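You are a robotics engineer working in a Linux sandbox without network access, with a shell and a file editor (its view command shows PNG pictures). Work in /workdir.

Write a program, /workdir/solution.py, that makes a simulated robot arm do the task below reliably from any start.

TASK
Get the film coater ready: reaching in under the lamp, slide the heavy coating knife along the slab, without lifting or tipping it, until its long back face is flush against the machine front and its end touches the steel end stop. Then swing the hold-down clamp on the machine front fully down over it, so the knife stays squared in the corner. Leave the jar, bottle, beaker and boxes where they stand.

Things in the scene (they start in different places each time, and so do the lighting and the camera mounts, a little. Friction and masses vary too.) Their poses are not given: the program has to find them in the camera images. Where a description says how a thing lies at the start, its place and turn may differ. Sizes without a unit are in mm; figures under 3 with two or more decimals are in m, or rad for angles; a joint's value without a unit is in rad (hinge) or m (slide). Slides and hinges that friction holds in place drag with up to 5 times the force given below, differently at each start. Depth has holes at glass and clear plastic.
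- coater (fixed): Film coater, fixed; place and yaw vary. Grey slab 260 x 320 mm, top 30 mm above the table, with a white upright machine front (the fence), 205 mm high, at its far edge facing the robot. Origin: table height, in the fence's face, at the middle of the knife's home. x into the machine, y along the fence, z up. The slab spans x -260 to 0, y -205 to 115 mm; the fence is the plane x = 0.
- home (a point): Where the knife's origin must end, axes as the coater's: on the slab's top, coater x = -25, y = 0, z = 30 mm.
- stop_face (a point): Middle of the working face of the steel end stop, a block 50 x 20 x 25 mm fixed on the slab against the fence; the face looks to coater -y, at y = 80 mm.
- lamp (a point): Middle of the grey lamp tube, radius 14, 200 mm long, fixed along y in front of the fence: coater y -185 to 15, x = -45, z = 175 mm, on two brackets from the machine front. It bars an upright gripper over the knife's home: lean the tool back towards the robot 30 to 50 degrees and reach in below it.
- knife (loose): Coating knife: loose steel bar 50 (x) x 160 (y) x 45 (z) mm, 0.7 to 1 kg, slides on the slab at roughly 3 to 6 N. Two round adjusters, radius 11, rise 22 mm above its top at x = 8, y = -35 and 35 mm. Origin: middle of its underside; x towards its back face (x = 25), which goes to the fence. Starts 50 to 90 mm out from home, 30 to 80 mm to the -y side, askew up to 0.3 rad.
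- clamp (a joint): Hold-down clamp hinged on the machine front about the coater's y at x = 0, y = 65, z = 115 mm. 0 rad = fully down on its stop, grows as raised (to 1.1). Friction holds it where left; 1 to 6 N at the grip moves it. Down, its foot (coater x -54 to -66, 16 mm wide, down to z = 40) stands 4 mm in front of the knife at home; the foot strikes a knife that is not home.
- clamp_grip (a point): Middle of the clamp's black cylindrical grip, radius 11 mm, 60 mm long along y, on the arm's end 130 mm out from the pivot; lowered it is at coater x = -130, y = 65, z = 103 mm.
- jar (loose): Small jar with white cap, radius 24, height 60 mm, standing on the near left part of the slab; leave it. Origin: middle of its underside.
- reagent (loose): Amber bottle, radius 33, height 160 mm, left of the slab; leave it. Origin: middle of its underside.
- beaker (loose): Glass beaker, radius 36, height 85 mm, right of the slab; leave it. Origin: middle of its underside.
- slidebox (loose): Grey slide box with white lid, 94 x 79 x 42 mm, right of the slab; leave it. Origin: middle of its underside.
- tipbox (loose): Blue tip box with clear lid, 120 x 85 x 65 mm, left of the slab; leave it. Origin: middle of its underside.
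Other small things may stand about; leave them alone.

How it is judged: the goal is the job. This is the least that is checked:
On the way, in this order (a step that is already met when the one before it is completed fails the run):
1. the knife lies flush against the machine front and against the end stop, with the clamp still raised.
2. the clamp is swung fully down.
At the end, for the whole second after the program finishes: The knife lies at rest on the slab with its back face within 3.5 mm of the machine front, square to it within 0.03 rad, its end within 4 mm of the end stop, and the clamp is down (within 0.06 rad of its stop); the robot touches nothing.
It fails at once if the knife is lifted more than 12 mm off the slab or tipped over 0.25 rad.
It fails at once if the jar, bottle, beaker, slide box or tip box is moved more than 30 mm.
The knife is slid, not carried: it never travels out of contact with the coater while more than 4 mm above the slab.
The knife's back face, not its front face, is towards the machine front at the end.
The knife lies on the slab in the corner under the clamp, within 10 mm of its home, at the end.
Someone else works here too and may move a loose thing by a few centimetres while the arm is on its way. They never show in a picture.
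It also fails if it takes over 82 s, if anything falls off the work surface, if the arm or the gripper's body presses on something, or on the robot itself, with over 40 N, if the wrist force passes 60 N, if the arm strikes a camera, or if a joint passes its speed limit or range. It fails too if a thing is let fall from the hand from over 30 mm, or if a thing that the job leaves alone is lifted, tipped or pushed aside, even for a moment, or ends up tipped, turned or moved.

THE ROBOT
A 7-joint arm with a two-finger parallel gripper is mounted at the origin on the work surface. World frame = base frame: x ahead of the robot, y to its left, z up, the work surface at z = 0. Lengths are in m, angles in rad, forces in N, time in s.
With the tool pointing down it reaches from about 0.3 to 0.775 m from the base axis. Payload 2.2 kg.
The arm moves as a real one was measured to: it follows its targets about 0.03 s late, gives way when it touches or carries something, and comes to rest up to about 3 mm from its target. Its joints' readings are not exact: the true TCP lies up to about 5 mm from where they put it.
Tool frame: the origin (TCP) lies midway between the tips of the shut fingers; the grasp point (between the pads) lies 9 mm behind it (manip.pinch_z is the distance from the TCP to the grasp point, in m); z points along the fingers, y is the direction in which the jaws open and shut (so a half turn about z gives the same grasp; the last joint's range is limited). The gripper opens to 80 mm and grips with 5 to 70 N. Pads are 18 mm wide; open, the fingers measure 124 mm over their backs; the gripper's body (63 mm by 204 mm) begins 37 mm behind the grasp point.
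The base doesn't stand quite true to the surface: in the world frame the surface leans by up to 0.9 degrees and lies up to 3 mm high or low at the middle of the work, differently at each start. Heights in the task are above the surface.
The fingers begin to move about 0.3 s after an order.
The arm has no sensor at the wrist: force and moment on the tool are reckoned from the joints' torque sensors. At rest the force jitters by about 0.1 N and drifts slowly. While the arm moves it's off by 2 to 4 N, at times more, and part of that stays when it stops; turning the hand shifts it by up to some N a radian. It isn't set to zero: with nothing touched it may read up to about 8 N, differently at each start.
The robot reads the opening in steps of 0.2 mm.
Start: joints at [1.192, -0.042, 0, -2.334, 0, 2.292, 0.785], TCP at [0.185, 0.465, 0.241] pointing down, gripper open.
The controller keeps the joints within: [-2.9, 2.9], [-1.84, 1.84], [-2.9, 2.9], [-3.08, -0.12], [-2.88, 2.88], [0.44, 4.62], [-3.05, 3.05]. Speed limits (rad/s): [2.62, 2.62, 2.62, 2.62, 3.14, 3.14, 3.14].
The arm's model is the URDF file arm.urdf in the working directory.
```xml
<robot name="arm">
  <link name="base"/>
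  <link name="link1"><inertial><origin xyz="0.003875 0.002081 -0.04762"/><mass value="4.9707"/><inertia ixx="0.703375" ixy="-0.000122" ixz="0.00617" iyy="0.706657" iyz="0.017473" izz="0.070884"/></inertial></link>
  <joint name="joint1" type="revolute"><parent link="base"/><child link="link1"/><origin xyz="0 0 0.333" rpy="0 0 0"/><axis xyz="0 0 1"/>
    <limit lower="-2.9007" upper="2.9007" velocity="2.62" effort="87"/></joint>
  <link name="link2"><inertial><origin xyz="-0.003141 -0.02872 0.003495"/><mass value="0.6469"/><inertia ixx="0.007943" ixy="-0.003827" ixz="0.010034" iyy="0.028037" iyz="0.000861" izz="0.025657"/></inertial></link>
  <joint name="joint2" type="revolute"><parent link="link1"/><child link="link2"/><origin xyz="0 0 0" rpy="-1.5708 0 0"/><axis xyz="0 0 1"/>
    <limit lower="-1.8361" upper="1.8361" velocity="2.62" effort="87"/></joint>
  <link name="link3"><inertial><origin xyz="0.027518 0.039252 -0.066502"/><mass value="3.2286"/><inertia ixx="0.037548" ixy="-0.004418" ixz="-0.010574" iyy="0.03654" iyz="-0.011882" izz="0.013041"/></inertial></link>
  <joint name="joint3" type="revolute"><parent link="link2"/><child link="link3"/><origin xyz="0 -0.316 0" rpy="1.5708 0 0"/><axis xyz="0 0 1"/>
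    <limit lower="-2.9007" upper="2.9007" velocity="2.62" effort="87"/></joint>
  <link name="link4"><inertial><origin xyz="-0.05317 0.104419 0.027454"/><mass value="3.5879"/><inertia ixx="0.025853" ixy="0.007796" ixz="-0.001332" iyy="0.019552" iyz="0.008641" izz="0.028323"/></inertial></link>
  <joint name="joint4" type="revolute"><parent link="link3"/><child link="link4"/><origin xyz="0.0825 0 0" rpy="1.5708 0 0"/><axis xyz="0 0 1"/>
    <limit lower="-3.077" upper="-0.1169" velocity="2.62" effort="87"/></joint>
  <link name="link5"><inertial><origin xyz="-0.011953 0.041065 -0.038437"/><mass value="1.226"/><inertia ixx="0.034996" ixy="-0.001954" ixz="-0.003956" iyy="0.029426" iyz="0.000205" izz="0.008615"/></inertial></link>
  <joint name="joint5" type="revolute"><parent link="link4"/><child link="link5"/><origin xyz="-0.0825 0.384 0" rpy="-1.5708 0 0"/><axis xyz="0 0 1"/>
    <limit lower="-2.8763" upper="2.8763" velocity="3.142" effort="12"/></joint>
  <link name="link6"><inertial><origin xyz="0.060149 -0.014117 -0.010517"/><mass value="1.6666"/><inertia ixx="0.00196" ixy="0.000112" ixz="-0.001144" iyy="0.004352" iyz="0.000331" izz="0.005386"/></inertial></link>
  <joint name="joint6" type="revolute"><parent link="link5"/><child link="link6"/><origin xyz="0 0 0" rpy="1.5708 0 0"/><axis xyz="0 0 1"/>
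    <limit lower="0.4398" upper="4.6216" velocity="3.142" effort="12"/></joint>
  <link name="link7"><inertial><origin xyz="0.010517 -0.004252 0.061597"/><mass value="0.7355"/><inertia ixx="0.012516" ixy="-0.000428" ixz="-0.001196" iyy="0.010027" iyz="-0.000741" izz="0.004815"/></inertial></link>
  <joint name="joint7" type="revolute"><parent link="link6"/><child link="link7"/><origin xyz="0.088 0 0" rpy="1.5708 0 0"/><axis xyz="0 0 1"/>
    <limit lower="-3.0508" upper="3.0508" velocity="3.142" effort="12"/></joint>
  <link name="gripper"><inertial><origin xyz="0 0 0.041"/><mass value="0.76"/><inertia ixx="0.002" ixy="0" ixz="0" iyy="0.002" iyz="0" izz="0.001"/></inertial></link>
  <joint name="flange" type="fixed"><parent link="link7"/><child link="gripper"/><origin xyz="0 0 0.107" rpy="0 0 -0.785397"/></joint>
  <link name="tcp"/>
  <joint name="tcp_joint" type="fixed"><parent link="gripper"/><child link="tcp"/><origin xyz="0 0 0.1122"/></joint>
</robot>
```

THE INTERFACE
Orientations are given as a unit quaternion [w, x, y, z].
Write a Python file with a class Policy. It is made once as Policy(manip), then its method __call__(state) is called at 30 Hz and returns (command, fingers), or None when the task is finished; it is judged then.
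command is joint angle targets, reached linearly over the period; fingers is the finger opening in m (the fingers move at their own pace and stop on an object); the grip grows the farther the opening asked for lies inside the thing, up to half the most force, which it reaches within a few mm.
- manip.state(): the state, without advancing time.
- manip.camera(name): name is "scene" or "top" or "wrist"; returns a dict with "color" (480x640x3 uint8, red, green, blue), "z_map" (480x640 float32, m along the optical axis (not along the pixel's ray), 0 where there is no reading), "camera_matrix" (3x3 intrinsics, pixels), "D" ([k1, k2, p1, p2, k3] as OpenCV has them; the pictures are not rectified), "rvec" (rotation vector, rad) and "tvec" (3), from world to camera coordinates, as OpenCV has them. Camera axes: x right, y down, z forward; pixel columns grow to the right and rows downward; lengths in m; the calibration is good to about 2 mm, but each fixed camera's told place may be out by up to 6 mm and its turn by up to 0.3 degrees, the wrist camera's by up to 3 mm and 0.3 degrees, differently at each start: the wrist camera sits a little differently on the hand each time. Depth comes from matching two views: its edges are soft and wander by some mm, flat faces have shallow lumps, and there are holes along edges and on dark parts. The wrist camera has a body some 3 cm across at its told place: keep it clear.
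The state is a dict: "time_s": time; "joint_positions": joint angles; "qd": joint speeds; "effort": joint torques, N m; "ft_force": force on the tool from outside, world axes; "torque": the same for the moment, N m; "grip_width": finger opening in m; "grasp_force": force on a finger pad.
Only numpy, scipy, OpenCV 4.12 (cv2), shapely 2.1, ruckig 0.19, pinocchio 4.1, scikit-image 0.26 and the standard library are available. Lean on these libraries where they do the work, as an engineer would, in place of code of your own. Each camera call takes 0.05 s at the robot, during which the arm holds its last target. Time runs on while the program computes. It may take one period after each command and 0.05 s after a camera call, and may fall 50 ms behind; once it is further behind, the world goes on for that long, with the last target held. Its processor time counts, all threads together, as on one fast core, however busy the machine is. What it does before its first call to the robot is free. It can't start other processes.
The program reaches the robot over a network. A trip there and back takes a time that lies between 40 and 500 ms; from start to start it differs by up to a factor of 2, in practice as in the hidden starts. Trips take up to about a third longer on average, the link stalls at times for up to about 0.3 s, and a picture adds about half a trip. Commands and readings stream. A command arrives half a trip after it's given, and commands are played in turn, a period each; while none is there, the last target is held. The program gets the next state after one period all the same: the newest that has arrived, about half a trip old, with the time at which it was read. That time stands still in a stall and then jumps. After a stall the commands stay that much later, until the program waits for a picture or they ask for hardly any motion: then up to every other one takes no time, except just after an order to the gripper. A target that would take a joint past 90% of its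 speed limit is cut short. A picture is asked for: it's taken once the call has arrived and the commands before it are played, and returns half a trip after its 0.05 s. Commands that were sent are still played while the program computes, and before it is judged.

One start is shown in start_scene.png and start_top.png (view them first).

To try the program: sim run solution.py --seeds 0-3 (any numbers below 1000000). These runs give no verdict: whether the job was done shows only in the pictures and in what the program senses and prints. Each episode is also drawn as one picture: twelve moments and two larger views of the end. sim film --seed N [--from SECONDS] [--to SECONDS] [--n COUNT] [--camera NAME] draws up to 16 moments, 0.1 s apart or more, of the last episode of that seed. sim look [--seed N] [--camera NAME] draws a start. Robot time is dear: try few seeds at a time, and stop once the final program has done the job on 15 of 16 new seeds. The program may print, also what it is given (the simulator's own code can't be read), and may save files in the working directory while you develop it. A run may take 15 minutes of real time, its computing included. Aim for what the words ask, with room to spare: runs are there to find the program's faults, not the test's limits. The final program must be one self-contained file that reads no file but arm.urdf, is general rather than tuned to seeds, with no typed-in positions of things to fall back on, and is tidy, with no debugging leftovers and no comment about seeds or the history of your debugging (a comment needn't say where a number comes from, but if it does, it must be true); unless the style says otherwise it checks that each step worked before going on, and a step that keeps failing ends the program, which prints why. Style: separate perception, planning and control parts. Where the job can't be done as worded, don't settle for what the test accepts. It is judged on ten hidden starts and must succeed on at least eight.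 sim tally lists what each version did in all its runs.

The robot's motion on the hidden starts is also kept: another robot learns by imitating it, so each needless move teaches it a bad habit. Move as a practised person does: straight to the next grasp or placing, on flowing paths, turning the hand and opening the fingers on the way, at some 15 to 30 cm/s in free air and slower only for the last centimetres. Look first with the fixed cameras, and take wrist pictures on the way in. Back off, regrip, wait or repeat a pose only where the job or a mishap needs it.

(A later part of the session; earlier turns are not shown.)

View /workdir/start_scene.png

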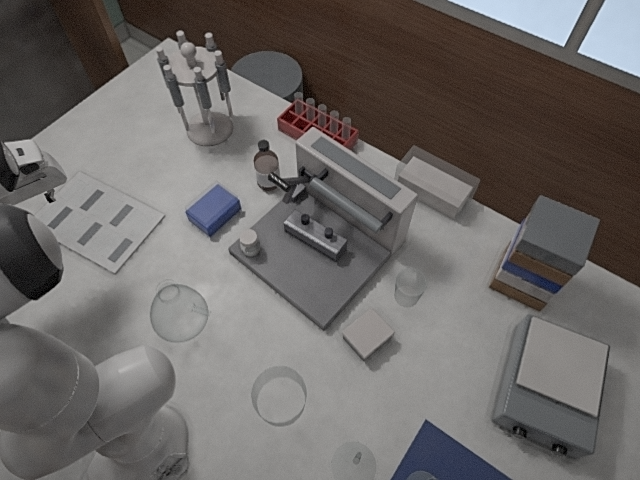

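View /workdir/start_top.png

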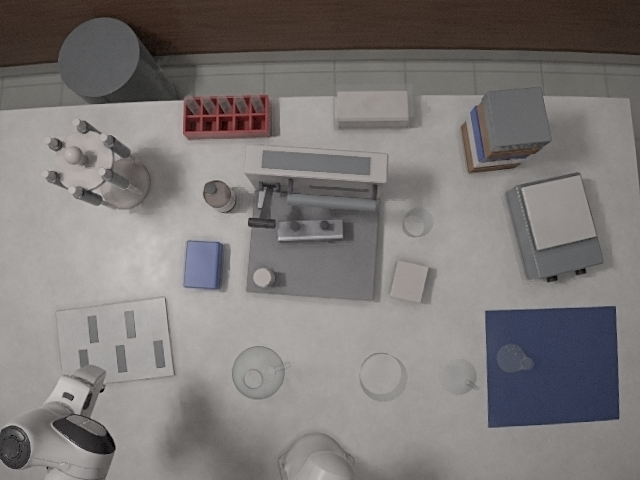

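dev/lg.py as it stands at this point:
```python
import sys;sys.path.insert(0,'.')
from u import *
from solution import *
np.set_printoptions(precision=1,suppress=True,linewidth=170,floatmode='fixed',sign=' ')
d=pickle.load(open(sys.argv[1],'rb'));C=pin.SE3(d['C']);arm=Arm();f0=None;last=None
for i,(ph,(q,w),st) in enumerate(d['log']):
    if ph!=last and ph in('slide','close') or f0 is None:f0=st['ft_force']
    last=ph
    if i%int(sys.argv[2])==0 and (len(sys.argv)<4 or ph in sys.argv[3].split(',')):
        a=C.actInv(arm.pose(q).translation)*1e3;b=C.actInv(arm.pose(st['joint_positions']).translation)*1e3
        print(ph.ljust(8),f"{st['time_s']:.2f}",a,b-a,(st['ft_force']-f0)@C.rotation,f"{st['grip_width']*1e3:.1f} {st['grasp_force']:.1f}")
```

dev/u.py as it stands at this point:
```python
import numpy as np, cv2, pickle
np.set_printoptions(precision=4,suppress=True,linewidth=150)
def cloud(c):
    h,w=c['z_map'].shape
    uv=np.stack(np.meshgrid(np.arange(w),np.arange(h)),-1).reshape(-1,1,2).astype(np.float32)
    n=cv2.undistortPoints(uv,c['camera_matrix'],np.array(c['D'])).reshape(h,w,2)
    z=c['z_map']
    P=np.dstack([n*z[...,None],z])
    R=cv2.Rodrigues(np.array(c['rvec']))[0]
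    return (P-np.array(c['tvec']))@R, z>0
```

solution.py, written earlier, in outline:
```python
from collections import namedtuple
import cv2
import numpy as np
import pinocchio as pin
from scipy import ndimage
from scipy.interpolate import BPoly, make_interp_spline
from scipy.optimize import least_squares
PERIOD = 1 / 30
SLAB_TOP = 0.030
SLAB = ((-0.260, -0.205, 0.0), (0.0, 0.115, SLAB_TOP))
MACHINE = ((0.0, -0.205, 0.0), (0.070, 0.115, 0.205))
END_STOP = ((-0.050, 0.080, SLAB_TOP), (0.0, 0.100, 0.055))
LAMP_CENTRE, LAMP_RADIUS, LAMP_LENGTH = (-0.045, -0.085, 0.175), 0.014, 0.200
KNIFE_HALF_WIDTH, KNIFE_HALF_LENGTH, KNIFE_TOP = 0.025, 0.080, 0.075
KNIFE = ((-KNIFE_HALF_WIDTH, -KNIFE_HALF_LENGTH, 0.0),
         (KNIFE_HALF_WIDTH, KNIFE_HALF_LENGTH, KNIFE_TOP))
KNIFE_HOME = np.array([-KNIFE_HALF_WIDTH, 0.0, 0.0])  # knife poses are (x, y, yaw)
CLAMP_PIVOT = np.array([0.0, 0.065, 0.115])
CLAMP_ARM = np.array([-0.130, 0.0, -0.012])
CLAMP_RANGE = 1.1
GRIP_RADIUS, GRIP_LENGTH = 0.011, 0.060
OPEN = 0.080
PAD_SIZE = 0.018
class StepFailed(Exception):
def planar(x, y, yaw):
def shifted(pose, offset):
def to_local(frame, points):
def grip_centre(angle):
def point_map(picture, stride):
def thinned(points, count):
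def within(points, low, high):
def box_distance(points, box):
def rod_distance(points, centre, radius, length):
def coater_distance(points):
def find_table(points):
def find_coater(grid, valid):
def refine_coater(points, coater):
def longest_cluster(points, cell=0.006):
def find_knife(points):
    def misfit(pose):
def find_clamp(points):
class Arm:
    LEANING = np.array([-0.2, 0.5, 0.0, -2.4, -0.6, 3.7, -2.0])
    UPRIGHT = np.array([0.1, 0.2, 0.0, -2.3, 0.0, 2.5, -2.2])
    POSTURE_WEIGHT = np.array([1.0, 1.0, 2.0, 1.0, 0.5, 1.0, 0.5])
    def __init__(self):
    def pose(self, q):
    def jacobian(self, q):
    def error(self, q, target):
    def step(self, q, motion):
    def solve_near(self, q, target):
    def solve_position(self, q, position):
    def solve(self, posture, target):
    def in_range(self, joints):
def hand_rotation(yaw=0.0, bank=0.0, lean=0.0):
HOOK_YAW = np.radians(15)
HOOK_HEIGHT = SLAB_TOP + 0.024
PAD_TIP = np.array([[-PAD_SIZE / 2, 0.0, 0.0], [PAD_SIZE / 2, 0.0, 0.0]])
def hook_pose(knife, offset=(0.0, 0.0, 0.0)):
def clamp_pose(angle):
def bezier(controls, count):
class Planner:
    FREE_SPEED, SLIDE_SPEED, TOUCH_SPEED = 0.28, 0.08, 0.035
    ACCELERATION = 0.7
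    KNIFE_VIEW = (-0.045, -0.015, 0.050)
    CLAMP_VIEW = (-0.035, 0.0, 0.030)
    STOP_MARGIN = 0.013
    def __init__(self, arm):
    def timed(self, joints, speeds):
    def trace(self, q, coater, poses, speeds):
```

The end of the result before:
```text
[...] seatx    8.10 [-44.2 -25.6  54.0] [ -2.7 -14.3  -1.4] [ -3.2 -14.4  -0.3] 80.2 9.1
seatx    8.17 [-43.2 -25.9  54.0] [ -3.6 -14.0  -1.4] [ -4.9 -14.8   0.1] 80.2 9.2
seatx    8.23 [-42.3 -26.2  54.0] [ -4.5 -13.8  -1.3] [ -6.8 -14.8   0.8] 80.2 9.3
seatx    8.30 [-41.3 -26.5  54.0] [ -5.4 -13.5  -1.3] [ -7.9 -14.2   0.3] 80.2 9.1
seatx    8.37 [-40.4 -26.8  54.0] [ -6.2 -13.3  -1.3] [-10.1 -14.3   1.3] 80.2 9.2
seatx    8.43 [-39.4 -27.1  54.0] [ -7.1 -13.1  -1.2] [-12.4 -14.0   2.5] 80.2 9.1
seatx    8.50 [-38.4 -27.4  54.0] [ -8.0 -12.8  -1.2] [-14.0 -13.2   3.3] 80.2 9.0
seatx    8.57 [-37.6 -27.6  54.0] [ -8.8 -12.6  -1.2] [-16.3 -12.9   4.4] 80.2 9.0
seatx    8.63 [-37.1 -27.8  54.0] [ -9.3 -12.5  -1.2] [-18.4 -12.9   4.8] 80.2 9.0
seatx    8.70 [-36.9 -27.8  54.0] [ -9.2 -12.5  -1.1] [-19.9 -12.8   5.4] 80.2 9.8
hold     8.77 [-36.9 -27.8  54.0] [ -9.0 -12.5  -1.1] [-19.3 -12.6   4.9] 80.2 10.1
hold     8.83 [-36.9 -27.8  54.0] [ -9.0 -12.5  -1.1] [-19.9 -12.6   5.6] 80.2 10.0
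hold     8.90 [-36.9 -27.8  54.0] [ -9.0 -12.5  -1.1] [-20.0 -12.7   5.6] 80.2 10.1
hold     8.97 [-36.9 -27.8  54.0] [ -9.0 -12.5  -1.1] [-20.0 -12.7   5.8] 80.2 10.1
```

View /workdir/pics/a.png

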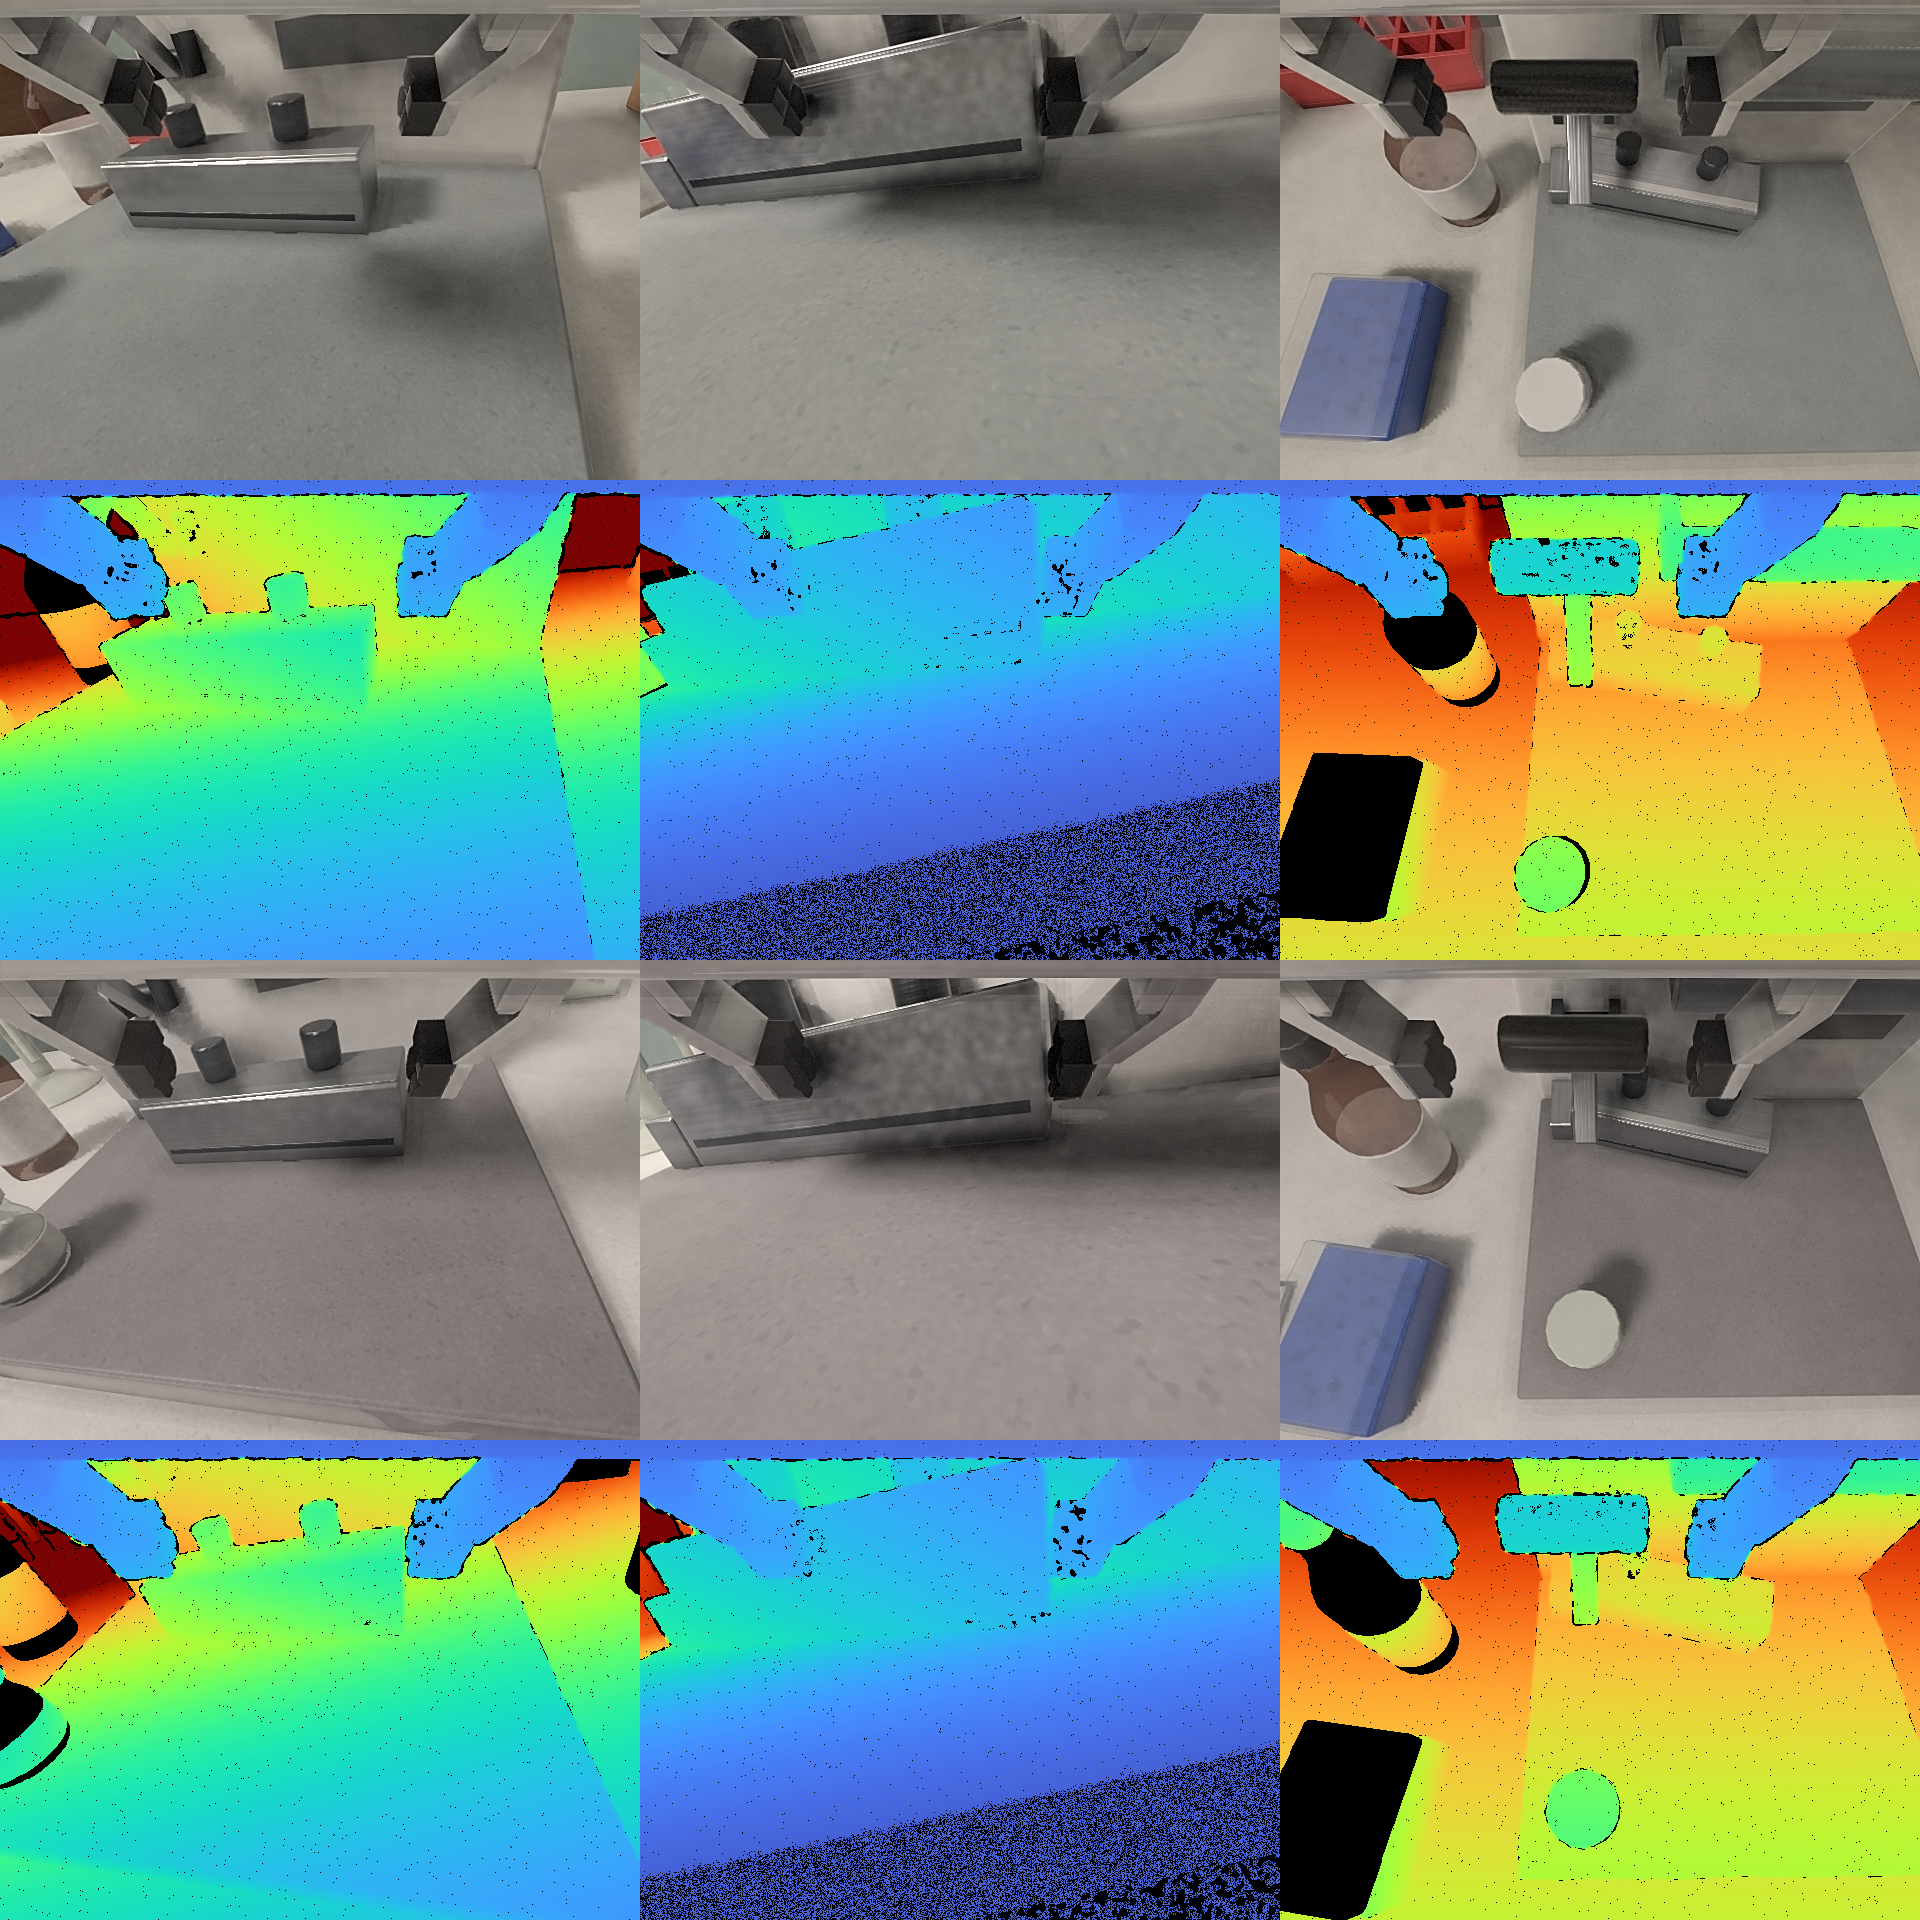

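```bash
cd /workdir; python3 dev/lg.py data/e33856.pkl 3 slide,seaty,hold,seatx
cat > dev/t2.py <<'E'
import sys,time,glob;sys.path.insert(0,'.')
from u import *
from solution import *
arm=Arm();rows=[]
for f in sys.argv[1:]:
    d=pickle.load(open(f,'rb'));C=pin.SE3(d['C0']);row=[]
    for n,(p,st) in d['pics'].items():
        if n[0]!='w':continue
        t=time.process_time();g,v=point_map(p,4);H=arm.pose(st['joint_positions']);T=to_local(H,g);v=v&~within(T,(-.025,-.11,-.2),(.025,.11,.006));t1=time.process_time()
        c=refine_coater(g[v],C);t2=time.process_time();L=to_local(c,g[v]);k=find_knife(L);t3=time.process_time();a=find_clamp(L);t4=time.process_time()
        alt=[c.actInv(refine_coater(g[v],c*planar(.005,dy,.01)).translation)[1].round(4) for dy in(-.01,.01)]
        R=cv2.Rodrigues(np.array(p['rvec']))[0]
        print(n.ljust(4),c.translation,pin.rpy.matrixToRpy(c.rotation),k,a,np.array(alt),np.diff([t,t1,t2,t3,t4]).round(3),H.actInv(-R.T@p['tvec']))
        if n in('w1','w3'):
            im=np.zeros((800,900,3),np.uint8);px=lambda P:np.c_[(-P[:,1]*2200+350),(-P[:,0]*2200+150)].astype(int)
            u=px(L);ok=(u>=0).all(1)&(u<[899,799]).all(1);col=cv2.applyColorMap(np.clip(L[:,2]/.22*255+20,0,255).astype(np.uint8)[:,None],cv2.COLORMAP_TURBO)[:,0]
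            for du in((0,0),(1,0),(0,1)):im[u[ok,1]+du[0],u[ok,0]+du[1]]=col[ok]
            for b,fr in((SLAB,None),(MACHINE,None),(END_STOP,None),(KNIFE,k)):
                P=np.array([[b[i][0],b[j][1],0] for i,j in((0,0),(1,0),(1,1),(0,1))])
                if fr is not None:P=np.array([planar(*fr).act(x) for x in P])
                cv2.polylines(im,[px(P)],True,(255,255,255),1)
            row.append(im)
    rows.append(np.hstack(row))
cv2.imwrite('pics/a.png',np.vstack(rows))
E
OMP_NUM_THREADS=1 python3 dev/t2.py data/e56020.pkl data/e33856.pkl
```

View /workdir/pics/a.png

```text
slide    3.40 [-183.3 -105.2  103.7] [-0.8  0.4  2.0] [-0.3  0.0  1.0] 80.0 0.0
slide    3.50 [-180.3 -106.8   98.4] [-3.7  1.9  6.9] [-0.1  0.6  0.8] 80.0 0.0
slide    3.60 [-174.9 -109.6   89.2] [-7.0  3.0 11.8] [ 1.0  0.4  0.7] 80.0 0.0
slide    3.70 [-165.6 -113.4   75.2] [-11.5   4.1  16.7] [-0.2  0.2 -0.1] 80.0 0.0
slide    3.80 [-154.5 -115.7   62.8] [-14.1   2.3  14.8] [ 0.1  1.3 -0.5] 80.0 0.0
slide    3.90 [-144.5 -114.6   56.4] [-13.0  -2.0   5.4] [-0.3 -0.8  0.6] 80.0 0.0
slide    4.00 [-138.0 -112.0   54.5] [-8.1 -3.6 -1.2] [ 0.1 -0.6 -0.7] 80.0 0.0
slide    4.10 [-134.1 -109.8   54.1] [-3.1 -2.7 -0.7] [ 0.8  0.2 -1.3] 80.0 0.0
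slide    4.20 [-131.2 -107.8   54.0] [-2.1 -0.7  1.2] [ 0.4 -0.2  0.1] 80.0 0.0
slide    4.30 [-128.4 -105.7   54.0] [-2.9 -1.4  1.1] [-0.4 -0.1  0.0] 80.0 0.0
slide    4.40 [-125.4 -103.7   54.0] [-3.5 -2.5  0.4] [-0.9 -0.3 -0.7] 80.0 0.0
slide    4.50 [-122.4 -101.8   54.0] [-4.3 -2.8  0.4] [-2.0 -2.3 -0.6] 80.0 0.7
slide    4.60 [-118.9  -99.5   54.0] [-4.5 -3.2  0.7] [-2.3 -1.9 -1.0] 80.0 0.7
slide    4.70 [-114.4  -96.7   54.0] [-5.0 -3.4  0.4] [-2.6 -1.6 -0.4] 80.0 0.7
slide    4.80 [-108.8  -93.1   54.0] [-6.7 -4.6  0.5] [-1.7 -1.1  0.1] 80.0 0.8
slide    4.90 [-102.2  -88.9   54.0] [-7.7 -5.6  0.5] [-2.1 -2.1  0.9] 80.0 0.7
slide    5.00 [-95.5 -84.6  54.0] [-7.5 -5.3  0.6] [-2.4 -3.1  0.2] 80.0 0.6
slide    5.09 [-88.7 -80.3  54.0] [-7.9 -5.4  0.5] [-1.6 -2.0  1.0] 80.0 0.7
slide    5.20 [-82.0 -75.9  54.0] [-7.5 -5.5  0.5] [-1.3 -1.2  1.4] 80.0 0.8
slide    5.30 [-75.2 -71.7  54.0] [-7.7 -5.9  0.2] [-2.2 -1.4  1.3] 80.0 0.8
slide    5.40 [-68.7 -67.5  54.0] [-7.4 -5.6  0.3] [-1.6 -2.0  1.4] 80.0 0.7
slide    5.50 [-63.0 -63.9  54.0] [-6.8 -5.2  0.0] [-2.7 -2.7  0.6] 80.0 0.8
slide    5.60 [-58.1 -60.8  54.0] [-5.8 -4.2 -0.2] [-3.2 -1.6  0.7] 80.0 0.7
slide    5.70 [-54.1 -58.2  54.0] [-5.8 -3.2 -0.3] [-3.7 -3.0  1.2] 80.0 1.2
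slide    5.80 [-50.6 -56.0  54.0] [-5.8 -3.2 -0.2] [-3.9 -3.0  1.0] 80.0 0.9
slide    5.90 [-48.1 -53.4  54.0] [-4.6 -3.9 -0.1] [-3.9 -2.5  0.8] 80.0 0.9
slide    6.00 [-46.9 -52.0  54.0] [-2.7 -2.0  0.1] [-4.9 -2.5  1.2] 80.0 0.7
seaty    6.10 [-46.9 -51.6  54.0] [-1.0 -0.6  0.1] [-3.4 -1.3  1.2] 80.0 0.9
seaty    6.20 [-46.9 -50.6  54.0] [-0.8 -1.9  0.0] [-3.8 -0.9  1.0] 80.0 0.7
seaty    6.30 [-46.9 -49.1  54.0] [-0.7 -2.9  0.1] [-4.0 -2.1  0.9] 80.0 0.7
seaty    6.40 [-46.9 -47.1  54.0] [-0.8 -4.5 -0.1] [-4.6 -2.8  1.6] 80.0 0.9
seaty    6.49 [-46.9 -45.1  54.0] [-0.4 -5.3 -0.2] [-3.6 -3.9  1.9] 80.0 1.4
seaty    6.60 [-46.9 -43.1  54.0] [-0.1 -4.5 -0.3] [-2.3 -3.1  1.7] 80.0 1.3
seaty    6.70 [-46.9 -41.1  54.0] [-0.1 -3.8 -0.3] [-2.7 -2.7  2.1] 80.0 1.2
seaty    6.80 [-46.9 -39.1  54.0] [-0.1 -4.1 -0.3] [-2.1 -4.2  2.0] 80.0 2.1
seaty    6.90 [-46.9 -37.1  54.0] [-0.1 -5.9 -0.2] [-1.9 -5.4  1.5] 80.0 2.5
seaty    7.00 [-46.9 -35.1  54.0] [ 0.0 -7.6 -0.3] [-2.1 -7.8  2.5] 80.0 3.8
seaty    7.10 [-46.9 -33.1  54.0] [ 0.0 -9.4 -0.4] [ -2.5 -10.5   2.3] 80.0 5.0
seaty    7.20 [-46.9 -31.1  54.0] [  0.0 -11.1  -0.4] [ -2.8 -12.9   2.3] 80.0 6.4
seaty    7.30 [-46.9 -29.1  54.0] [  0.0 -12.9  -0.5] [ -3.0 -15.0   2.1] 80.2 7.7
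seaty    7.40 [-46.9 -27.1  54.0] [  0.0 -14.7  -0.5] [ -3.2 -17.4   2.6] 80.2 8.8
seaty    7.49 [-46.9 -25.9  54.0] [ -0.1 -15.8  -0.6] [ -3.9 -19.1   2.7] 80.2 10.2
seaty    7.59 [-46.9 -25.0  54.0] [ -0.1 -16.6  -0.6] [ -4.1 -20.7   2.8] 80.2 10.9
hold     7.70 [-46.9 -24.8  54.0] [ -0.2 -16.6  -0.6] [ -4.0 -21.6   2.9] 80.2 11.3
hold     7.80 [-46.9 -24.8  54.0] [ -0.2 -16.6  -0.6] [ -4.0 -21.6   3.2] 80.2 11.3
hold     7.90 [-46.9 -24.8  54.0] [ -0.2 -16.6  -0.6] [ -4.0 -21.5   3.0] 80.2 11.3
seatx    8.00 [-46.6 -24.9  54.0] [ -0.4 -16.5  -0.6] [ -3.9 -21.5   3.1] 80.2 11.3
seatx    8.10 [-45.6 -25.2  54.0] [ -1.4 -16.2  -0.6] [ -4.0 -21.6   3.1] 80.2 11.3
seatx    8.20 [-44.2 -25.6  54.0] [ -2.8 -15.9  -0.6] [ -5.2 -20.6   3.4] 80.2 11.1
seatx    8.30 [-42.8 -26.1  54.0] [ -3.9 -15.4  -0.6] [ -6.7 -20.9   3.3] 80.2 11.5
seatx    8.40 [-41.3 -26.5  54.0] [ -5.2 -15.1  -0.6] [ -9.3 -20.6   3.8] 80.2 11.6
seatx    8.50 [-39.9 -26.9  54.0] [ -6.5 -14.7  -0.5] [-12.3 -20.0   5.3] 80.2 11.7
seatx    8.60 [-38.4 -27.4  54.0] [ -7.8 -14.4  -0.5] [-15.7 -19.1   6.5] 80.2 11.7
seatx    8.70 [-37.3 -27.7  54.0] [ -8.9 -14.1  -0.5] [-18.8 -18.9   7.8] 80.2 11.9
seatx    8.80 [-36.9 -27.8  54.0] [ -9.2 -14.0  -0.4] [-20.9 -18.1   8.5] 80.2 11.9
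hold     8.90 [-36.9 -27.8  54.0] [ -9.2 -14.1  -0.4] [-21.4 -18.0   9.2] 80.2 11.8
hold     9.00 [-36.9 -27.8  54.0] [ -9.2 -14.1  -0.4] [-21.6 -18.2   9.3] 80.2 11.9
w1   [ 0.6782 -0.0643  0.0022] [ 0.0037 -0.0036 -0.1445] [-0.0822 -0.0323  0.137 ] None [-0.0089  0.0037] [0.022 0.028 0.012 0.004] [ 0.0797 -0.0129 -0.0904]
w1b  [ 0.6783 -0.0643  0.0022] [ 0.0037 -0.004  -0.1443] [-0.0823 -0.032   0.1355] None [-0.0098  0.0039] [0.009 0.026 0.011 0.004] [ 0.0795 -0.0133 -0.0905]
w2   [ 0.677  -0.0729  0.0032] [ 0.0075 -0.0046 -0.1461] [-0.025   0.0417 -0.0021] None [-0.0102  0.0005] [0.011 0.027 0.008 0.004] [ 0.0796 -0.0135 -0.0907]
w3   [ 0.6754 -0.0615  0.0013] [ 0.0059  0.0053 -0.1394] [-0.0446 -0.0084 -0.2193] 0.8949999999999996 [-0.0008  0.0053] [0.012 0.029 0.008 0.007] [ 0.0801 -0.0138 -0.0895]
w1   [ 0.6397  0.0919 -0.003 ] [-0.0035  0.008   0.1378] [-0.1025 -0.0631 -0.0554] None [-0.0104 -0.0004] [0.009 0.028 0.007 0.003] [ 0.0795 -0.013  -0.0904]
w1b  [ 0.6397  0.0917 -0.003 ] [-0.0039  0.0078  0.1377] [-0.1023 -0.0603 -0.0543] None [-0.0083  0.0004] [0.009 0.03  0.011 0.004] [ 0.0795 -0.0132 -0.0905]
w2   [ 0.6395  0.0927 -0.0019] [0.0019 0.0073 0.1375] [-0.025   0.0176 -0.0017] None [-0.0164 -0.0007] [0.008 0.029 0.011 0.004] [ 0.0796 -0.0135 -0.0907]
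w3   [ 0.6353  0.0956 -0.0034] [0.0009 0.0162 0.1406] [-0.0477 -0.015  -0.256 ] 0.7149999999999996 [-0.0065  0.0004] [0.007 0.028 0.01  0.007] [ 0.0796 -0.0142 -0.0892]
```

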